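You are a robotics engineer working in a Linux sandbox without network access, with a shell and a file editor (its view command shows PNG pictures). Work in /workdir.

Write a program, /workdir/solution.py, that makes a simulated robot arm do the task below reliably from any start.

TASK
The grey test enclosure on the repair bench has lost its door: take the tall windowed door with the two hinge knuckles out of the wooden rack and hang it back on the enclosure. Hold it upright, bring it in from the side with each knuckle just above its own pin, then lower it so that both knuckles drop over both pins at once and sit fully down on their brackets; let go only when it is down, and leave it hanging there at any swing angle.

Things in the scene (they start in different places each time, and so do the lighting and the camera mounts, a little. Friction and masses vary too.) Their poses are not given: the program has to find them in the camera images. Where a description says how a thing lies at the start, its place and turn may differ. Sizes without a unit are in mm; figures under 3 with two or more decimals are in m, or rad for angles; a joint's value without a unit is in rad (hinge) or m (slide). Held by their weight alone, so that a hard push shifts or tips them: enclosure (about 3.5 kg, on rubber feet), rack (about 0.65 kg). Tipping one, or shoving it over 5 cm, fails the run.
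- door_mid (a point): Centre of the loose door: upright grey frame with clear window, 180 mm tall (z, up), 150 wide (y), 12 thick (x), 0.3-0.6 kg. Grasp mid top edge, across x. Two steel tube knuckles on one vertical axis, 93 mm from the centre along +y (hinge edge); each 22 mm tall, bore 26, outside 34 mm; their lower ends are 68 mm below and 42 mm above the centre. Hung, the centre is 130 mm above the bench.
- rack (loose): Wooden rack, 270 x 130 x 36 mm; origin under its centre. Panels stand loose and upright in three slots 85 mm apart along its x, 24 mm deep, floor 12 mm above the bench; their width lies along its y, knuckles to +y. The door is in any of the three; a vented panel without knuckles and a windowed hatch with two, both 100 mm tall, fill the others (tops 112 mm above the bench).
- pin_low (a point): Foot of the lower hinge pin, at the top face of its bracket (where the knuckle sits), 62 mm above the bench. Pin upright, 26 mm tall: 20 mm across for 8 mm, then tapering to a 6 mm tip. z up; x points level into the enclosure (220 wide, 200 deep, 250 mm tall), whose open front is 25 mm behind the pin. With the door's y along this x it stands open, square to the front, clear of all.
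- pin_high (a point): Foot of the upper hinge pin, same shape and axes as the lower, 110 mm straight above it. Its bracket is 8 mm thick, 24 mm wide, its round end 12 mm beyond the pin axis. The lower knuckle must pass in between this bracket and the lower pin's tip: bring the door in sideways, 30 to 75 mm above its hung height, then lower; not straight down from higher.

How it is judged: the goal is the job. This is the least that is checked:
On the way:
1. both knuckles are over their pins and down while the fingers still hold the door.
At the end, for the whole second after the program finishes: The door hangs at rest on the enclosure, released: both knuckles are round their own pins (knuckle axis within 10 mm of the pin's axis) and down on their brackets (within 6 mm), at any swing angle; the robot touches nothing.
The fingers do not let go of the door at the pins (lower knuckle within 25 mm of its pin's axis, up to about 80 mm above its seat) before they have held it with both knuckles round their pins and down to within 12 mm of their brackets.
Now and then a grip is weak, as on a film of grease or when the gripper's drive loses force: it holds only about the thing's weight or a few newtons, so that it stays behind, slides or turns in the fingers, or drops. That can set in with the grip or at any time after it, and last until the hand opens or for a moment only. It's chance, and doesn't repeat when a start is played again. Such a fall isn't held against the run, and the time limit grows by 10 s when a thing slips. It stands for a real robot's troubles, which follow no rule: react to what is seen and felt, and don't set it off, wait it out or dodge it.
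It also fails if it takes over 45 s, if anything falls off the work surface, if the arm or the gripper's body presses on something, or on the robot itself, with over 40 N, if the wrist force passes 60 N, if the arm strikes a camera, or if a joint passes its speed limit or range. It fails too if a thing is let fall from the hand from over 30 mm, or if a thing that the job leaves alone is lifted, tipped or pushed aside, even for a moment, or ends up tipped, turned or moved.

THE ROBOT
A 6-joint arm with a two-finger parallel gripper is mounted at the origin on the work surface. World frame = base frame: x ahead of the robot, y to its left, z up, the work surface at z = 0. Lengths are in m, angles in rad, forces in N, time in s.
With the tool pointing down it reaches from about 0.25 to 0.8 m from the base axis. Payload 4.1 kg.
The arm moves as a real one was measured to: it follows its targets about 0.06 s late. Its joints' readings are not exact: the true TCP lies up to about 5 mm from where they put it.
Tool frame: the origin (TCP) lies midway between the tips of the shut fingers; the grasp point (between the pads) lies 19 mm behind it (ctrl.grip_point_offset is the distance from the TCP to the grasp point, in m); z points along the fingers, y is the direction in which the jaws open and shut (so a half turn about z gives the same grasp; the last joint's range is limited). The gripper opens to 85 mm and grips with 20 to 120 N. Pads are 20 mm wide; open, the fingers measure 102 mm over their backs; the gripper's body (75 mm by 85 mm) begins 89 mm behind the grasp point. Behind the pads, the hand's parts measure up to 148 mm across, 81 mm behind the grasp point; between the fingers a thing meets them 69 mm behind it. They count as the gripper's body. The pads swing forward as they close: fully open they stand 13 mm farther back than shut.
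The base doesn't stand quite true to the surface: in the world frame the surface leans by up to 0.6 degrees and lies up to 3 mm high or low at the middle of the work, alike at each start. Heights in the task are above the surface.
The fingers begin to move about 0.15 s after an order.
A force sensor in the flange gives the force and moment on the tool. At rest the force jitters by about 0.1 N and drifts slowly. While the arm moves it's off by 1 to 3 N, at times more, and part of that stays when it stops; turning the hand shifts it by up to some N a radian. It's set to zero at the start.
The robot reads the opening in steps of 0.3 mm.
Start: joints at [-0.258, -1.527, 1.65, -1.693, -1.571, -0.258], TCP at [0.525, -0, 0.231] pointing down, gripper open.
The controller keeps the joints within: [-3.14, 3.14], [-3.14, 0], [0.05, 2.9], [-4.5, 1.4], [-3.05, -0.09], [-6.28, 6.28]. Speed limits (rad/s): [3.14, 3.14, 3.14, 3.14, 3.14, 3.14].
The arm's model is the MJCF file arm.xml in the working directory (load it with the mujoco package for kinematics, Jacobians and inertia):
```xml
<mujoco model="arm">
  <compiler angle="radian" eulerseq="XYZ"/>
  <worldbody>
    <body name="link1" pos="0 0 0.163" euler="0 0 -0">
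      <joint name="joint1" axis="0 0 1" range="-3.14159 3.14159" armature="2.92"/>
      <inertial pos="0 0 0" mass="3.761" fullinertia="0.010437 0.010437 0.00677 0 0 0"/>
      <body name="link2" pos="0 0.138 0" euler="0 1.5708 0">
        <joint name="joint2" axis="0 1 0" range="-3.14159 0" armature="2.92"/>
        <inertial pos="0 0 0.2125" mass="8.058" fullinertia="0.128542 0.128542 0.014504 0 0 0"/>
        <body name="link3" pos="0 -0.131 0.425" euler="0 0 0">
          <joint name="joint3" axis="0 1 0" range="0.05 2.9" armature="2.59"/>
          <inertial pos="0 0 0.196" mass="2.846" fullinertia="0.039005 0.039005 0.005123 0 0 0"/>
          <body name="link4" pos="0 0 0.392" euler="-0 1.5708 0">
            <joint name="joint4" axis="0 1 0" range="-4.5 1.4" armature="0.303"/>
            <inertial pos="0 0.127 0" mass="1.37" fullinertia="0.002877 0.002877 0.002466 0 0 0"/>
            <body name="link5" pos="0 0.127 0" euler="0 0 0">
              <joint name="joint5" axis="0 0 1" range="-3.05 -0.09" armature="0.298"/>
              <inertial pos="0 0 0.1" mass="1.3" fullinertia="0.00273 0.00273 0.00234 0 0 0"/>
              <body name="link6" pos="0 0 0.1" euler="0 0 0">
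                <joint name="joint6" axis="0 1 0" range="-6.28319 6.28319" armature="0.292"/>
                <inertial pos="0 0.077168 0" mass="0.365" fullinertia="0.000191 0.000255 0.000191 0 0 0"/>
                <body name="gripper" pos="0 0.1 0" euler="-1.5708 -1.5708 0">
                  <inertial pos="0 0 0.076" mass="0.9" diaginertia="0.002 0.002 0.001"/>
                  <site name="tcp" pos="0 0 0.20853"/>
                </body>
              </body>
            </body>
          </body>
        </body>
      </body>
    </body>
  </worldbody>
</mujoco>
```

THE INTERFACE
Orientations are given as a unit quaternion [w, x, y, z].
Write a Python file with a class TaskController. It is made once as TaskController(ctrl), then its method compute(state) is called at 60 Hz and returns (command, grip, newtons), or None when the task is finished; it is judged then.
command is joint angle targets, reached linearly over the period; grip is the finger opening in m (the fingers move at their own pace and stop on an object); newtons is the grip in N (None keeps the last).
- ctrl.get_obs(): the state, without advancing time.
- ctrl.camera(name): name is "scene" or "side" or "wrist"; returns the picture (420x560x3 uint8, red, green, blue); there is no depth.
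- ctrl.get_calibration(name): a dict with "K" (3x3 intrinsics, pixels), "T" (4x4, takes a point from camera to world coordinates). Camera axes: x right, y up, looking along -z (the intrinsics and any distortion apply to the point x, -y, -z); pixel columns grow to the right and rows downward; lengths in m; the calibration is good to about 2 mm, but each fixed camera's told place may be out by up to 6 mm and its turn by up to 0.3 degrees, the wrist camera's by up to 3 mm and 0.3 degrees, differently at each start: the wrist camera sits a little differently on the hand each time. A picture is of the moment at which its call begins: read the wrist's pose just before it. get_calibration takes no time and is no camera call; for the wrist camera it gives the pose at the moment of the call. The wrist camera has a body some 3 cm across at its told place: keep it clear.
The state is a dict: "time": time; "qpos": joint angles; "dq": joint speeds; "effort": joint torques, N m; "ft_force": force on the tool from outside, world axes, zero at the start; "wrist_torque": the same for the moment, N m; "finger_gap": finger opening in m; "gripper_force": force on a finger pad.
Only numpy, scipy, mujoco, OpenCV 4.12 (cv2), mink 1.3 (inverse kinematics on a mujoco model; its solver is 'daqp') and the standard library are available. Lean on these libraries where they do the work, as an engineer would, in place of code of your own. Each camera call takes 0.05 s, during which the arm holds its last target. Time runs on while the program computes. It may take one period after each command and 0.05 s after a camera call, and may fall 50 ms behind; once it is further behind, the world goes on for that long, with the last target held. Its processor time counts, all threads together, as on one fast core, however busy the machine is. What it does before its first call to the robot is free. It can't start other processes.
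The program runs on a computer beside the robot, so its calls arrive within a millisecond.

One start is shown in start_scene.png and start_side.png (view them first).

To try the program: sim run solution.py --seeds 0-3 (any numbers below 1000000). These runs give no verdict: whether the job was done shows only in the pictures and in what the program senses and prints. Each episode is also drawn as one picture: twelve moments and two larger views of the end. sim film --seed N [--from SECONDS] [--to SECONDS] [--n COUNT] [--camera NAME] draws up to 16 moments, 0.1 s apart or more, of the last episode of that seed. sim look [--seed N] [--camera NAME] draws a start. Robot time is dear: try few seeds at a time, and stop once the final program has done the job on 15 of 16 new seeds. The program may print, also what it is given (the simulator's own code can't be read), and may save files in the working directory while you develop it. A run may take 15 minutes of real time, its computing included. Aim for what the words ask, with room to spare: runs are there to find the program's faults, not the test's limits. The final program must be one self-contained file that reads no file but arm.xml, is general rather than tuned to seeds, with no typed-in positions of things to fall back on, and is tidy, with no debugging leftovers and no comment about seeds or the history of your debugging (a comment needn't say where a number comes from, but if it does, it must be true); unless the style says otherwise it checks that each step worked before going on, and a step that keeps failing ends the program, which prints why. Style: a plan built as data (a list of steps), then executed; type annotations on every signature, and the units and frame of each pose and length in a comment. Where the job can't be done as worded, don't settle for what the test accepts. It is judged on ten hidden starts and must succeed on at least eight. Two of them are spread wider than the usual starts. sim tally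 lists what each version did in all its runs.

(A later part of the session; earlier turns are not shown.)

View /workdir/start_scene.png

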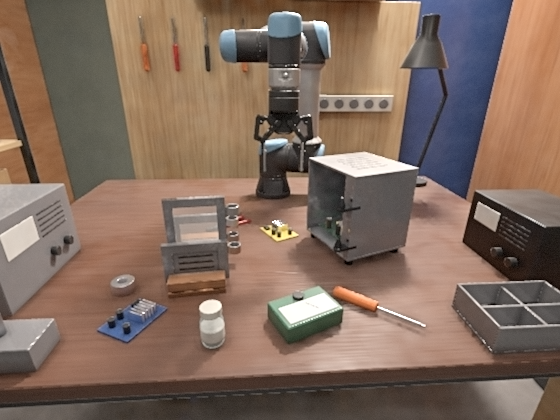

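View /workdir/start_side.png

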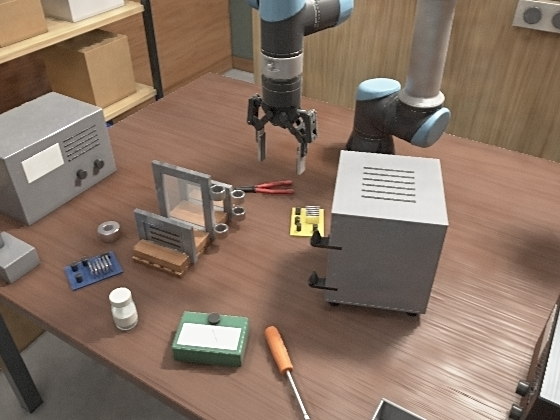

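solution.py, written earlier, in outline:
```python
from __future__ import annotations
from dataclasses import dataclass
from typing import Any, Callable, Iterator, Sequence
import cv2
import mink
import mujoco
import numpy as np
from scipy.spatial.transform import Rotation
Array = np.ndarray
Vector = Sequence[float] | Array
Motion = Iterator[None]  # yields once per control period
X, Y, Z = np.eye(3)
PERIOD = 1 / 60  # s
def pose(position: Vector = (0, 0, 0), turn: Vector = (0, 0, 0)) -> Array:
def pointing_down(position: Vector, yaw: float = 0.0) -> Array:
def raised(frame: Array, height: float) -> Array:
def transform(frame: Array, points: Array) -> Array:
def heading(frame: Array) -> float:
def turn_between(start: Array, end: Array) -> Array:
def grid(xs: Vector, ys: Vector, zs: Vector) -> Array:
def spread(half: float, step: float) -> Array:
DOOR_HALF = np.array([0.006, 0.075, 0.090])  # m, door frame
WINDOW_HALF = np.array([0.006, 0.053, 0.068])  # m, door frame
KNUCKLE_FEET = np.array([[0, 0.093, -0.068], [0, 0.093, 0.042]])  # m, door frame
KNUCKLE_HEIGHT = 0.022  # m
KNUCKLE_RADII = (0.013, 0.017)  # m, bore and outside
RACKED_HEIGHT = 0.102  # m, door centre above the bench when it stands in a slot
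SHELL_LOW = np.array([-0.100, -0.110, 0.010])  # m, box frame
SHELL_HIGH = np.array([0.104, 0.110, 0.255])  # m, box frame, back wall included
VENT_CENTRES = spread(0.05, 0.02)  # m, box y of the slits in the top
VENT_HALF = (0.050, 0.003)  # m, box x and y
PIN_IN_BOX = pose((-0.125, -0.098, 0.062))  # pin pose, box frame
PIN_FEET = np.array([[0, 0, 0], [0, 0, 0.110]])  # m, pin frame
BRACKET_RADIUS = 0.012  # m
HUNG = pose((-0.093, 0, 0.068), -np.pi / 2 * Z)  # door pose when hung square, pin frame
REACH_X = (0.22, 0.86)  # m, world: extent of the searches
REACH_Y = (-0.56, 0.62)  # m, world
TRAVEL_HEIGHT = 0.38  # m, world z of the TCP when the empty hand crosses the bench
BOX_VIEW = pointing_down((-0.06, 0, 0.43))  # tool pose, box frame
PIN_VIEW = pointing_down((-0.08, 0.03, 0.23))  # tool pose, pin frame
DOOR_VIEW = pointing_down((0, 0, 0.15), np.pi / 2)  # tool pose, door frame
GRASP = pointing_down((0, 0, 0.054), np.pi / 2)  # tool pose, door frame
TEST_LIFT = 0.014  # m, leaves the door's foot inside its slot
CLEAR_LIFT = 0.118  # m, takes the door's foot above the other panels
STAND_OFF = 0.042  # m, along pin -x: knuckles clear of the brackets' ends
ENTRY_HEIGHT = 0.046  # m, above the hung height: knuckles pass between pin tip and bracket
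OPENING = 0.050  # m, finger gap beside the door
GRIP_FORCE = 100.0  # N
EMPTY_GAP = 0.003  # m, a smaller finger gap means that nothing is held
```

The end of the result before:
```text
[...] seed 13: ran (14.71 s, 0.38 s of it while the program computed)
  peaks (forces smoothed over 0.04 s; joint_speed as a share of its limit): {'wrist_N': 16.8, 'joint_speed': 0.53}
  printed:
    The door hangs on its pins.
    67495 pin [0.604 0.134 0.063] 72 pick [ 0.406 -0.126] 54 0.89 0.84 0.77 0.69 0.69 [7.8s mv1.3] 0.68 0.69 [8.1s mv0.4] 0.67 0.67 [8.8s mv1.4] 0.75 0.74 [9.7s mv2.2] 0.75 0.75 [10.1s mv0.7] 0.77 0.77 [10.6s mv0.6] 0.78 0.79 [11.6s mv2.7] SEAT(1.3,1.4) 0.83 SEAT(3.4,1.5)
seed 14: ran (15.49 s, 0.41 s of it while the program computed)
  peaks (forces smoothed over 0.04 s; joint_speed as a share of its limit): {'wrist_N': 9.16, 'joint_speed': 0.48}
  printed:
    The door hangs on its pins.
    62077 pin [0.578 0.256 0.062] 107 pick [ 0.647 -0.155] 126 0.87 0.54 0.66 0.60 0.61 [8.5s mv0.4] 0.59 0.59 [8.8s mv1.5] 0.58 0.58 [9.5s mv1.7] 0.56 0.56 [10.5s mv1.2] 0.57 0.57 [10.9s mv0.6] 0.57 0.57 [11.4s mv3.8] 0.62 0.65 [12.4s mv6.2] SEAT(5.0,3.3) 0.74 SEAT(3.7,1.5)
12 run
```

```bash
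cd /workdir; python show.py 61854 8.2 13.2 5; cp m.png m0.png; python show.py 62077 0.5 16 1000
```

View /workdir/m0.png

View /workdir/m.png

```text
8.22 [ 406.  -198.2  157.5] [ 0.3 -0.1  0.4] [-1.3  0.6  5.1] [ 0.12  0.25 -0.02] 7.6 101
8.36 [ 406.  -198.2  158.7] [ 0.2 -0.1 -0.8] [-1.  0.  2.] [ 0.    0.11 -0.02] 7.6 101
8.44 [ 406.  -198.2  167.4] [-0.4  0.4 -6.6] [-1.3  0.3 -6.7] [ 0.09  0.02 -0.01] 7.6 100
8.53 [ 406.  -198.2  171.5] [-0.1  0.1 -2.4] [-0.6 -0.2 -3.3] [ 0.   -0.04 -0.02] 7.6 100
8.66 [ 406.  -198.2  171.5] [-0.1  0.1 -0.2] [-1.   0.5 -5.4] [ 0.02 -0.04 -0.01] 7.6 100
8.74 [ 406.  -198.2  175.5] [-0.3  0.2 -3.6] [-1.1  0.7 -7. ] [ 0.   -0.05 -0.01] 7.6 100
8.82 [ 406.  -198.2  190.5] [ -0.5   0.5 -11.5] [-2.1  0.3 -8.5] [ 0.04 -0.05 -0.01] 7.6 100
8.91 [ 406.  -198.2  215.2] [ -0.5   0.4 -17.8] [-1.  -0.8 -7.6] [ 0.03 -0.04 -0.  ] 7.6 100
8.99 [ 406.  -198.2  242.5] [ -0.2   0.2 -18.7] [ 0.2 -0.8 -4.8] [ 0.01 -0.05 -0.01] 7.6 100
9.07 [ 406.  -198.2  264. ] [  0.1  -0.1 -13.9] [-0.4  1.2 -3.1] [ 0.03 -0.04 -0.02] 7.6 100
9.16 [ 406.  -198.2  274.2] [ 0.2 -0.2 -5.9] [-0.9 -0.2 -2. ] [ 0.02 -0.05 -0.01] 7.6 100
9.24 [ 406.  -198.2  275.5] [ 0.2 -0.2 -0.4] [-1.5 -0.2 -3.1] [ 0.01 -0.05 -0.  ] 7.6 100
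9.38 [ 406.  -198.2  275.5] [-0.1  0.1 -0.2] [-1.6 -0.1 -5.1] [ 0.01 -0.06 -0.01] 7.6 100
9.46 [ 406.  -198.2  275.1] [-0.1  0.1  0. ] [-1.7 -0.2 -4.7] [ 0.02 -0.04 -0.01] 7.6 100
9.54 [ 406.  -198.2  273.5] [-0.1  0.1  0.9] [-1.3 -0.2 -4.3] [ 0.01 -0.04 -0.01] 7.6 100
9.62 [ 406.  -198.2  270.4] [-0.1  0.1  1.9] [-1.3  0.  -4. ] [ 0.02 -0.04 -0.01] 7.6 100
9.71 [ 406.  -198.2  265.4] [-0.1  0.1  3.2] [-1.6 -0.5 -3.5] [ 0.01 -0.04 -0.01] 7.6 100
9.79 [ 406.  -198.2  258.7] [-0.1  0.1  4.4] [-1.6  0.4 -3.9] [ 0.   -0.04 -0.01] 7.6 100
9.88 [ 405.9 -198.2  250.3] [-0.1  0.1  5.5] [-1.2 -0.5 -3.8] [ 0.01 -0.04 -0.01] 7.6 100
9.96 [ 405.9 -198.2  240.6] [-0.1  0.1  6.3] [-1.3 -0.5 -4.3] [ 0.01 -0.03 -0.01] 7.6 100
10.04 [ 405.9 -198.3  230.1] [-0.1  0.1  6.8] [-1.3  1.1 -4.6] [ 0.01 -0.03 -0.01] 7.6 100
10.12 [ 405.9 -198.3  219.2] [-0.1  0.1  7. ] [-1.5  0.6 -4.4] [ 0.   -0.03  0.  ] 7.6 100
10.21 [ 405.9 -198.3  208.4] [-0.1  0.1  6.8] [-1.2 -0.2 -4.5] [ 0.01 -0.04 -0.01] 7.6 100
10.29 [ 405.8 -198.3  198.4] [-0.2  0.1  6.3] [-1.  -1.3 -3.8] [ 0.   -0.04 -0.01] 7.6 100
10.38 [ 405.8 -198.3  189.4] [-0.2  0.2  5.5] [-1.5  0.7 -5. ] [ 0.01 -0.04 -0.01] 7.6 100
10.46 [ 405.8 -198.3  182. ] [-0.2  0.2  4.5] [-2.9 -0.6 -4.5] [ 0.02 -0.05 -0.01] 7.6 100
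10.54 [ 405.8 -198.3  176.3] [-0.2  0.2  3.3] [-0.9  0.4 -3.9] [-0.   -0.04 -0.01] 7.6 100
10.62 [ 405.8 -198.4  172.4] [-0.2  0.2  2.1] [-1.2 -0.6 -5.8] [ 0.01 -0.04 -0.01] 7.6 100
10.71 [ 405.8 -198.4  170.3] [-0.2  0.2  0.9] [-0.7 -0.3 -5. ] [ 0.   -0.04 -0.01] 7.6 100
10.79 [ 405.8 -198.4  169.5] [-0.2  0.2  0.1] [-1.4  0.1 -4.9] [ 0.01 -0.03 -0.01] 7.6 100
10.88 [ 405.8 -198.4  169.4] [-0.2  0.2 -0.3] [-1.1 -0.4 -4.4] [ 0.01 -0.03 -0.  ] 7.6 100
10.96 [ 405.8 -198.4  168.8] [-0.2  0.1  0.2] [-1.4 -0.1 -3.8] [ 0.01 -0.02 -0.01] 7.6 100
11.04 [ 405.8 -198.4  166.7] [-0.1  0.1  1.3] [-1.3 -0.3 -3.6] [ 0.01 -0.03 -0.01] 7.6 100
11.12 [ 405.8 -198.4  163.2] [-0.2  0.1  2.1] [-0.9  0.5 -4.6] [ 0.02 -0.03 -0.  ] 7.6 100
11.21 [ 405.8 -198.4  159.4] [-0.1  0.1  2.2] [-0.7  0.1 -4. ] [ 0.01 -0.03 -0.01] 7.6 100
11.29 [ 405.8 -198.4  156.6] [-0.2  0.2  1.4] [-1.8 -0.  -5.2] [ 0.02 -0.05 -0.01] 7.6 100
11.38 [ 405.8 -198.4  156.3] [ 0.7 -0.5  1.4] [-3.3  4.4 26.3] [1.48 1.01 0.01] 7.6 104
11.46 [ 405.8 -198.4  156.3] [ 0.7 -0.5  1.5] [-3.2  3.4 23.1] [1.39 0.88 0.02] 7.6 104
11.54 [ 405.8 -198.4  156.3] [ 0.7 -0.5  1.5] [-3.3  3.3 22.8] [1.34 0.85 0.01] 7.6 104
11.62 [ 405.8 -198.4  156.3] [ 0.2 -0.2  0.7] [-1.5  0.5 -1.4] [ 0.06 -0.02 -0.01] 16.2 0
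11.71 [ 405.8 -198.4  156.3] [-0.   0.   0.1] [-1.5  0.4 -0.4] [ 0.02 -0.01 -0.01] 28.5 0
11.79 [ 405.8 -198.4  156.3] [0. 0. 0.] [-1.3 -0.1 -0.4] [ 0.03 -0.02 -0.01] 40.9 0
11.88 [ 405.8 -198.4  156.3] [0. 0. 0.] [-1.4 -0.1 -0.5] [ 0.02 -0.02 -0.  ] 49.8 0
11.96 [ 405.8 -198.4  156.3] [ 0. -0.  0.] [-1.4  0.1 -0.7] [ 0.03 -0.02 -0.01] 50.1 0
12.04 [ 405.8 -198.4  156.7] [-0.  -0.  -0.4] [-1.4  0.  -0.8] [ 0.02 -0.02 -0.01] 50.1 0
12.12 [ 405.8 -198.3  163.4] [-0.2  0.1 -5.3] [-1.   0.2 -2.2] [ 0.02 -0.02 -0.01] 50.1 0
12.21 [ 405.9 -198.3  181.7] [ -0.4   0.3 -13.5] [-2.1 -0.2 -2.3] [ 0.02 -0.02 -0.  ] 50.1 0
12.29 [ 405.9 -198.2  211.7] [ -0.4   0.2 -21.4] [-2.1  0.2 -1.6] [ 0.01 -0.02 -0.  ] 50.1 0
12.38 [ 406.  -198.   249.7] [ -0.2   0.  -26.2] [-1.7  1.2 -1.7] [ 0.02 -0.02 -0.01] 50.1 0
12.46 [ 406.1 -197.9  289.7] [  0.   -0.1 -26.8] [-1.1 -0.5 -2.2] [ 0.02 -0.03 -0.01] 50.1 0
12.54 [ 406.2 -197.8  325.1] [  0.2  -0.3 -23.1] [-0.4 -0.5  0.5] [ 0.02 -0.02 -0.01] 50.1 0
12.62 [ 406.3 -197.7  350.8] [  0.3  -0.3 -16. ] [-1.3 -1.   1.1] [ 0.04 -0.01 -0.01] 50.1 0
12.71 [ 406.3 -197.6  364.1] [ 0.3 -0.3 -7.6] [-0.6  1.1  1.2] [ 0.03 -0.03  0.  ] 50.1 0
12.79 [ 406.3 -197.6  367.3] [ 0.2 -0.2 -1.1] [-1.4  0.2  1.5] [ 0.03 -0.01 -0.02] 50.1 0
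12.88 [ 406.3 -197.6  367.3] [ 0.1 -0.1  0.2] [-1.5  0.3 -0.6] [ 0.02 -0.02 -0.01] 50.1 0
12.96 [ 406.3 -197.6  367.3] [ 0.  -0.   0.1] [-1.2  0.2 -0.8] [ 0.01 -0.02 -0.01] 50.1 0
13.09 [ 406.4 -197.7  367.4] [-0.2  0.  -0. ] [-1.3  0.1 -0.9] [ 0.03 -0.03 -0.02] 50.1 0
13.18 [ 411.7 -198.7  367.8] [-4.1  0.9 -0.4] [-2.3  0.5 -1.3] [ 0.21 -0.04  0.  ] 50.1 0
fit 8.26 [ 406.4 -197.7  101.5] [-20.55  -0.09  -0.01] 0.65
fit 8.59 [ 406.  -197.8  116.9] [-20.49   0.04  -0.06] 0.66
fit 9.29 [ 406.3 -197.6  217.1] [-20.69  -0.08  -0.05] 0.63
fit 13.01 [ 404.7 -197.3  216.7] [-20.55  -1.04  -0.48] 0.41
fit 2.51 [449.2 348.3   0.5] [106.76  -0.02  -0.02] 0.87
fit 3.59 [448.2 347.5  -0.2] [106.84  -0.04  -0.02] 0.54
fit 7.04 [ 646.9 -154.7  102.7] [35.7  -0.1  -0.25] 0.66
fit 8.49 [ 647.1 -154.5  102.2] [35.72 -0.02 -0.18] 0.61
fit 8.82 [ 646.9 -154.4  118.4] [35.65  0.   -0.28] 0.59
fit 9.53 [ 646.5 -154.2  220.6] [35.65  0.17 -0.33] 0.58
fit 10.53 [617.1 126.4 217.5] [16.96  0.08  0.43] 0.56
fit 10.94 [616.5 126.9 175.7] [16.81  0.16  0.14] 0.57
fit 11.41 [604.1 169.8 171.8] [16.9   0.04  2.54] 0.57
fit 12.41 [603.9 172.  125.7] [16.97 -0.1   3.68] 0.65
fit 14.14 [606.5 163.8 128.1] [16.58 -0.18  0.1 ] 0.74
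```

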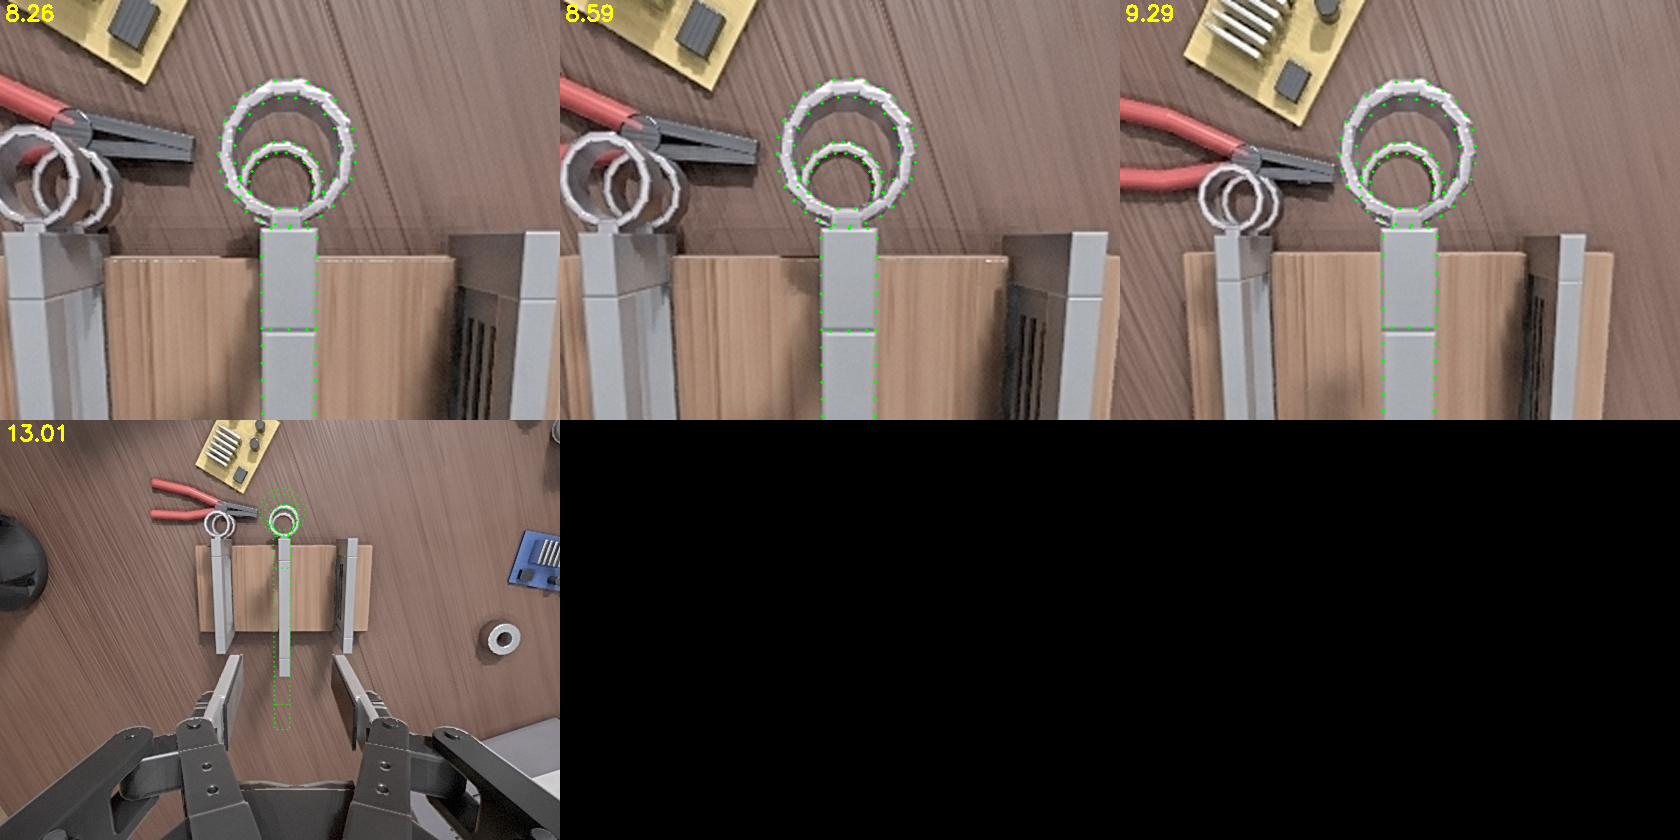

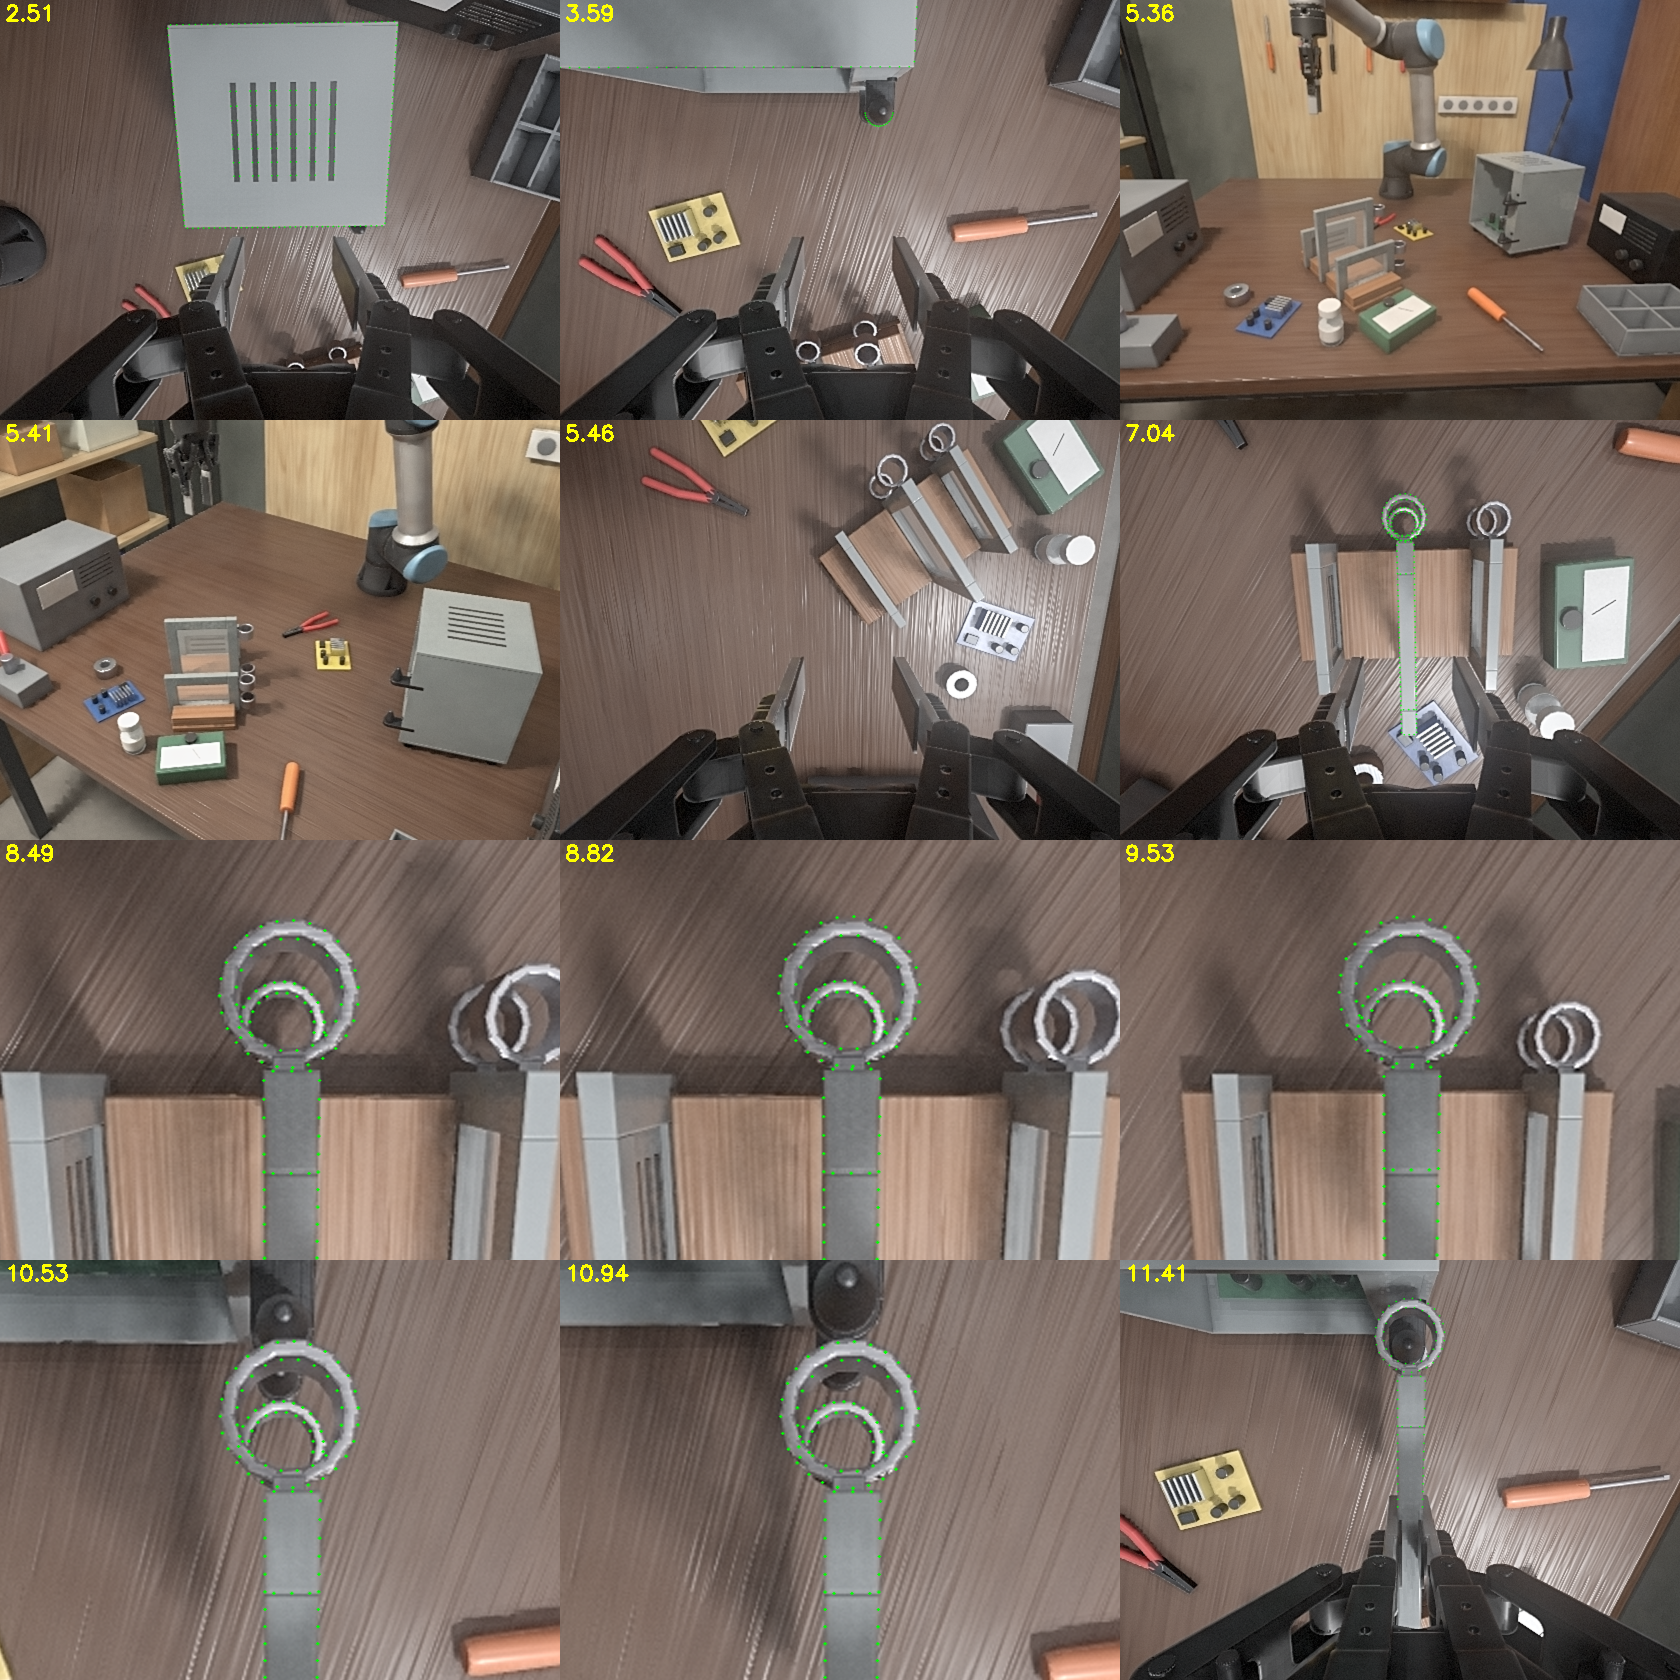

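```bash
cd /workdir; cat > t5.py <<'E'
from solution import *
import pickle,glob
np.set_printoptions(precision=2,suppress=True,linewidth=200)
R=[];gains=[]
for f in sorted(glob.glob('d/r_*.pkl')):
    L=pickle.load(open(f,'rb'));S=[s for s in L['shots'] if s['fits']]
    g=np.array([st['gripper_force'] for st,T,o in L['log'] if o==0 and st['finger_gap']<.0085])
    D=S[2]['fits'][-1][1];ref=np.linalg.inv(S[3]['T'])@D;v=View(S[3]['im'],S[3])
    T=v.refine(HELD_DOOR,D,np.array([.003,.0005,.0003,.001,.01,.01]));ref=np.linalg.inv(S[3]['T'])@T;o=[]
    for s in S[3:]:
        if len(s['fits'][0][0])>200 or len(s['fits'][0][0])==len(DOOR_TOP): break
        v=View(s['im'],s);e=s['T']@ref;m=HELD_DOOR if len(s['fits'][0][0])!=len(HELD_TOP) else HELD_TOP
        T,sc=v.best_fit(m,[e],PINCHED);o.append(f'{v.support(m,e):.2f}+{sc-v.support(m,e):.2f}')
        if m is HELD_DOOR:
            p,ed,n,w=v.match(m,e,3)
            if len(p)==len(m): R.append(((ed-v.project(transform(e,p)))*n).sum(1))
    print(f,np.sort(g)[3].round(),*o)
R=np.array(R);print(R.shape)
for p,a,b in zip(HELD_DOOR,np.median(R,0),R.std(0)): print((p[:3]*1e3).round(1),p[3:6].round(1),round(a,2),round(b,2))
E
python t5.py
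```

```text
d/r_37508.pkl 99.0 0.67+0.03 0.68+0.03 0.68+0.02 0.69+0.05 0.68+0.03 0.66+0.08 0.52+0.23
d/r_38054.pkl 99.0 0.67+0.02 0.64+0.02 0.60+0.03 0.63+0.02 0.59+0.04 0.65+0.00 0.48+0.21
d/r_43354.pkl 99.0 0.70+0.02 0.71+0.01 0.69+0.01 0.75+0.02 0.65+0.03 0.54+0.15 0.66+0.01 0.51+0.17 0.67+0.01 0.51+0.16
d/r_44998.pkl 99.0 0.68+0.04 0.70+0.04 0.70+0.02 0.70+0.08 0.72+0.05 0.70+0.08 0.57+0.24
d/r_46054.pkl 99.0 0.61+0.02 0.62+0.00 0.64+0.02 0.73+-0.00 0.61+0.01 0.51+0.15 0.61+-0.00 0.61+0.01 0.50+0.15 0.59+0.01 0.60+0.02 0.51+0.16
d/r_46472.pkl 99.0 0.60+0.08 0.58+0.10 0.60+0.10 0.72+0.06 0.71+0.07 0.60+0.17 0.67+0.11
d/r_49651.pkl 99.0 0.64+0.01 0.63+0.01 0.64+0.01 0.70+0.03 0.71+0.01 0.71+0.01 0.58+0.16
d/r_49849.pkl 100.0 0.66+0.03 0.67+0.01 0.65+-0.00 0.71+0.01 0.71+-0.00 0.69+0.01 0.53+0.19
d/r_50833.pkl 99.0 0.68+0.02 0.67+0.02 0.65+0.02 0.71+0.01 0.69+0.02 0.71+0.01 0.58+0.20
d/r_59425.pkl 99.0 0.64+0.03 0.64+0.01 0.60+0.02 0.63+0.04 0.64+0.03 0.62+0.09 0.53+0.15
d/r_61854.pkl 100.0 0.65+-0.00 0.65+0.02 0.62+0.01
d/r_62077.pkl 100.0 0.60+0.00 0.58+0.01 0.57+0.01 0.55+0.00 0.56+0.01 0.55+0.01 0.46+0.17
d/r_62628.pkl 100.0 0.69+0.03 0.69+0.02 0.67+0.01 0.71+0.01 0.62+0.02 0.53+0.10 0.64+0.03 0.62+0.03 0.52+0.10
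d/r_67495.pkl 99.0 0.69+0.01 0.67+0.01 0.64+0.02 0.71+0.05 0.70+0.05 0.74+0.03 0.62+0.17
d/r_76565.pkl 99.0 0.70+0.01 0.68+0.02 0.69+0.02 0.65+0.03 0.66+0.02 0.63+0.08 0.52+0.20
(89, 113)
[-4. 75. 90.] [1. 0. 0.] 0.34 1.0
[ 0. 75. 90.] [1. 0. 0.] -0.39 1.07
[ 4. 75. 90.] [1. 0. 0.] 0.31 0.8
[-6.  13.8 90. ] [0. 1. 0.] -0.21 0.48
[-6.  17.8 90. ] [0. 1. 0.] -0.21 0.44
[-6.  21.7 90. ] [0. 1. 0.] 0.04 0.5
[-6.  25.7 90. ] [0. 1. 0.] -0.03 0.3
[-6.  29.6 90. ] [0. 1. 0.] 0.01 0.32
[-6.  33.6 90. ] [0. 1. 0.] 0.02 0.32
[-6.  37.5 90. ] [0. 1. 0.] 0.0 0.33
[-6.  41.4 90. ] [0. 1. 0.] 0.03 0.43
[-6.  45.4 90. ] [0. 1. 0.] 0.07 0.36
[-6.  49.3 90. ] [0. 1. 0.] 0.03 0.37
[-6.  53.3 90. ] [0. 1. 0.] 0.11 0.32
[-6.  57.2 90. ] [0. 1. 0.] 0.12 0.34
[-6.  61.2 90. ] [0. 1. 0.] 0.16 0.35
[-6.  65.1 90. ] [0. 1. 0.] 0.14 0.41
[-6.  69.1 90. ] [0. 1. 0.] 0.11 0.35
[-6. 73. 90.] [0. 1. 0.] 0.18 0.33
[ 6.  13.8 90. ] [0. 1. 0.] 0.24 0.67
[ 6.  17.8 90. ] [0. 1. 0.] 0.06 0.6
[ 6.  21.7 90. ] [0. 1. 0.] 0.08 0.59
[ 6.  25.7 90. ] [0. 1. 0.] 0.06 0.59
[ 6.  29.6 90. ] [0. 1. 0.] 0.05 0.54
[ 6.  33.6 90. ] [0. 1. 0.] 0.14 0.57
[ 6.  37.5 90. ] [0. 1. 0.] 0.11 0.6
[ 6.  41.4 90. ] [0. 1. 0.] 0.08 0.59
[ 6.  45.4 90. ] [0. 1. 0.] 0.08 0.56
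[ 6.  49.3 90. ] [0. 1. 0.] -0.01 0.53
[ 6.  53.3 90. ] [0. 1. 0.] -0.11 0.38
[ 6.  57.2 90. ] [0. 1. 0.] -0.14 0.44
[ 6.  61.2 90. ] [0. 1. 0.] -0.13 0.48
[ 6.  65.1 90. ] [0. 1. 0.] -0.17 0.58
[ 6.  69.1 90. ] [0. 1. 0.] -0.15 0.57
[ 6. 73. 90.] [0. 1. 0.] -0.24 0.57
[-4. 53. 90.] [1. 0. 0.] -0.4 0.85
[ 0. 53. 90.] [1. 0. 0.] -0.35 0.93
[ 4. 53. 90.] [1. 0. 0.] -0.27 0.99
[12.8 95.  64. ] [-0.2  1.   0. ] -1.05 0.54
[11.6 98.9 64. ] [-0.5  0.9  0. ] -1.4 0.45
[  9.2 102.2  64. ] [-0.7  0.7  0. ] -1.31 0.59
[  5.9 104.6  64. ] [-0.9  0.5  0. ] -1.45 0.72
[  2.  105.8  64. ] [-1.   0.2  0. ] -1.55 1.14
[ -2.  105.8  64. ] [-1.  -0.2  0. ] -1.47 0.98
[ -5.9 104.6  64. ] [-0.9 -0.5  0. ] -1.14 0.68
[ -9.2 102.2  64. ] [-0.7 -0.7  0. ] -1.34 0.54
[-11.6  98.9  64. ] [-0.5 -0.9  0. ] -1.22 0.47
[-12.8  95.   64. ] [-0.2 -1.   0. ] -0.61 0.31
[-12.8  91.   64. ] [ 0.2 -1.   0. ] -0.4 0.61
[-11.6  87.1  64. ] [ 0.5 -0.9  0. ] -0.16 1.01
[-9.2 83.8 64. ] [ 0.7 -0.7  0. ] 0.21 0.75
[-5.9 81.4 64. ] [ 0.9 -0.5  0. ] 0.18 0.77
[-2.  80.2 64. ] [ 1.  -0.2  0. ] 0.1 0.92
[ 2.  80.2 64. ] [ 1.   0.2 -0. ] 0.15 0.74
[ 5.9 81.4 64. ] [ 0.9  0.5 -0. ] 0.15 1.02
[ 9.2 83.8 64. ] [ 0.7  0.7 -0. ] -0.19 1.11
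[11.6 87.1 64. ] [ 0.5  0.9 -0. ] -0.5 0.71
[12.8 91.  64. ] [ 0.2  1.  -0. ] -0.56 0.67
[16.9 95.  64. ] [-0.1  1.   0. ] 0.48 0.66
[16.  98.8 64. ] [-0.3  0.9  0. ] 1.02 0.85
[ 14.2 102.3  64. ] [-0.5  0.8  0. ] 0.48 0.76
[ 11.7 105.4  64. ] [-0.7  0.7  0. ] 1.17 1.06
[  8.5 107.7  64. ] [-0.9  0.5  0. ] 0.41 0.99
[  4.9 109.3  64. ] [-1.   0.3  0. ] 0.35 1.19
[  1. 110.  64.] [-1.   0.1  0. ] 0.53 1.09
[ -3.  109.7  64. ] [-1.  -0.2  0. ] 0.07 1.27
[ -6.7 108.6  64. ] [-0.9 -0.4  0. ] 0.63 0.94
[-10.2 106.6  64. ] [-0.8 -0.6  0. ] -0.2 0.97
[-13.  103.9  64. ] [-0.6 -0.8  0. ] 0.91 0.74
[-15.2 100.6  64. ] [-0.4 -0.9  0. ] 0.13 0.55
[-16.5  96.9  64. ] [-0.2 -1.   0. ] 1.12 0.65
[-17.  93.  64.] [-0. -1.  0.] 0.26 0.44
[-16.5  89.1  64. ] [ 0.2 -1.   0. ] 1.25 0.67
[-15.2  85.4  64. ] [ 0.4 -0.9  0. ] 0.77 0.49
[-13.   82.1  64. ] [ 0.6 -0.8  0. ] 1.93 0.61
[-10.2  79.4  64. ] [ 0.8 -0.6  0. ] 1.15 0.63
[-6.7 77.4 64. ] [ 0.9 -0.4  0. ] 0.56 1.61
[-3.  76.3 64. ] [ 1.  -0.2  0. ] -1.85 1.7
[ 1. 76. 64.] [ 1.   0.1 -0. ] -1.78 1.31
[ 4.9 76.7 64. ] [ 1.   0.3 -0. ] 1.12 1.57
[ 8.5 78.3 64. ] [ 0.9  0.5 -0. ] 1.86 0.84
[11.7 80.6 64. ] [ 0.7  0.7 -0. ] 0.87 0.57
[14.2 83.7 64. ] [ 0.5  0.8 -0. ] 1.71 0.69
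[16.  87.2 64. ] [ 0.3  0.9 -0. ] 0.79 0.58
[16.9 91.  64. ] [ 0.1  1.  -0. ] 1.3 0.73
[ 12.8  95.  -46. ] [-0.2  1.   0. ] -0.83 0.88
[ 11.6  98.9 -46. ] [-0.5  0.9  0. ] -0.94 0.85
[  9.2 102.2 -46. ] [-0.7  0.7  0. ] -0.78 1.08
[  5.9 104.6 -46. ] [-0.9  0.5  0. ] -0.86 0.69
[  2.  105.8 -46. ] [-1.   0.2  0. ] -0.93 1.14
[ -2.  105.8 -46. ] [-1.  -0.2  0. ] -0.75 1.13
[ -5.9 104.6 -46. ] [-0.9 -0.5  0. ] -0.53 0.87
[ -9.2 102.2 -46. ] [-0.7 -0.7  0. ] -0.5 0.9
[-11.6  98.9 -46. ] [-0.5 -0.9  0. ] -0.47 0.63
[-12.8  95.  -46. ] [-0.2 -1.   0. ] -0.03 0.59
[-12.8  91.  -46. ] [ 0.2 -1.   0. ] 0.34 0.97
[ 12.8  91.  -46. ] [ 0.2  1.  -0. ] -0.51 0.61
[ 16.9  95.  -46. ] [-0.1  1.   0. ] 0.16 0.87
[ 16.   98.8 -46. ] [-0.3  0.9  0. ] 0.52 0.79
[ 14.2 102.3 -46. ] [-0.5  0.8  0. ] 0.13 0.83
[ 11.7 105.4 -46. ] [-0.7  0.7  0. ] 0.28 0.63
[  8.5 107.7 -46. ] [-0.9  0.5  0. ] 0.13 0.99
[  4.9 109.3 -46. ] [-1.   0.3  0. ] 0.12 0.86
[  1. 110. -46.] [-1.   0.1  0. ] 0.17 1.11
[ -3.  109.7 -46. ] [-1.  -0.2  0. ] -0.01 0.96
[ -6.7 108.6 -46. ] [-0.9 -0.4  0. ] 0.53 1.09
[-10.2 106.6 -46. ] [-0.8 -0.6  0. ] 0.3 0.62
[-13.  103.9 -46. ] [-0.6 -0.8  0. ] 0.81 0.71
[-15.2 100.6 -46. ] [-0.4 -0.9  0. ] 0.55 0.77
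[-16.5  96.9 -46. ] [-0.2 -1.   0. ] 0.41 1.04
[-17.  93. -46.] [-0. -1.  0.] 0.98 1.92
[-16.5  89.1 -46. ] [ 0.2 -1.   0. ] -1.33 1.09
[ 16.9  91.  -46. ] [ 0.1  1.  -0. ] 0.83 1.25
```

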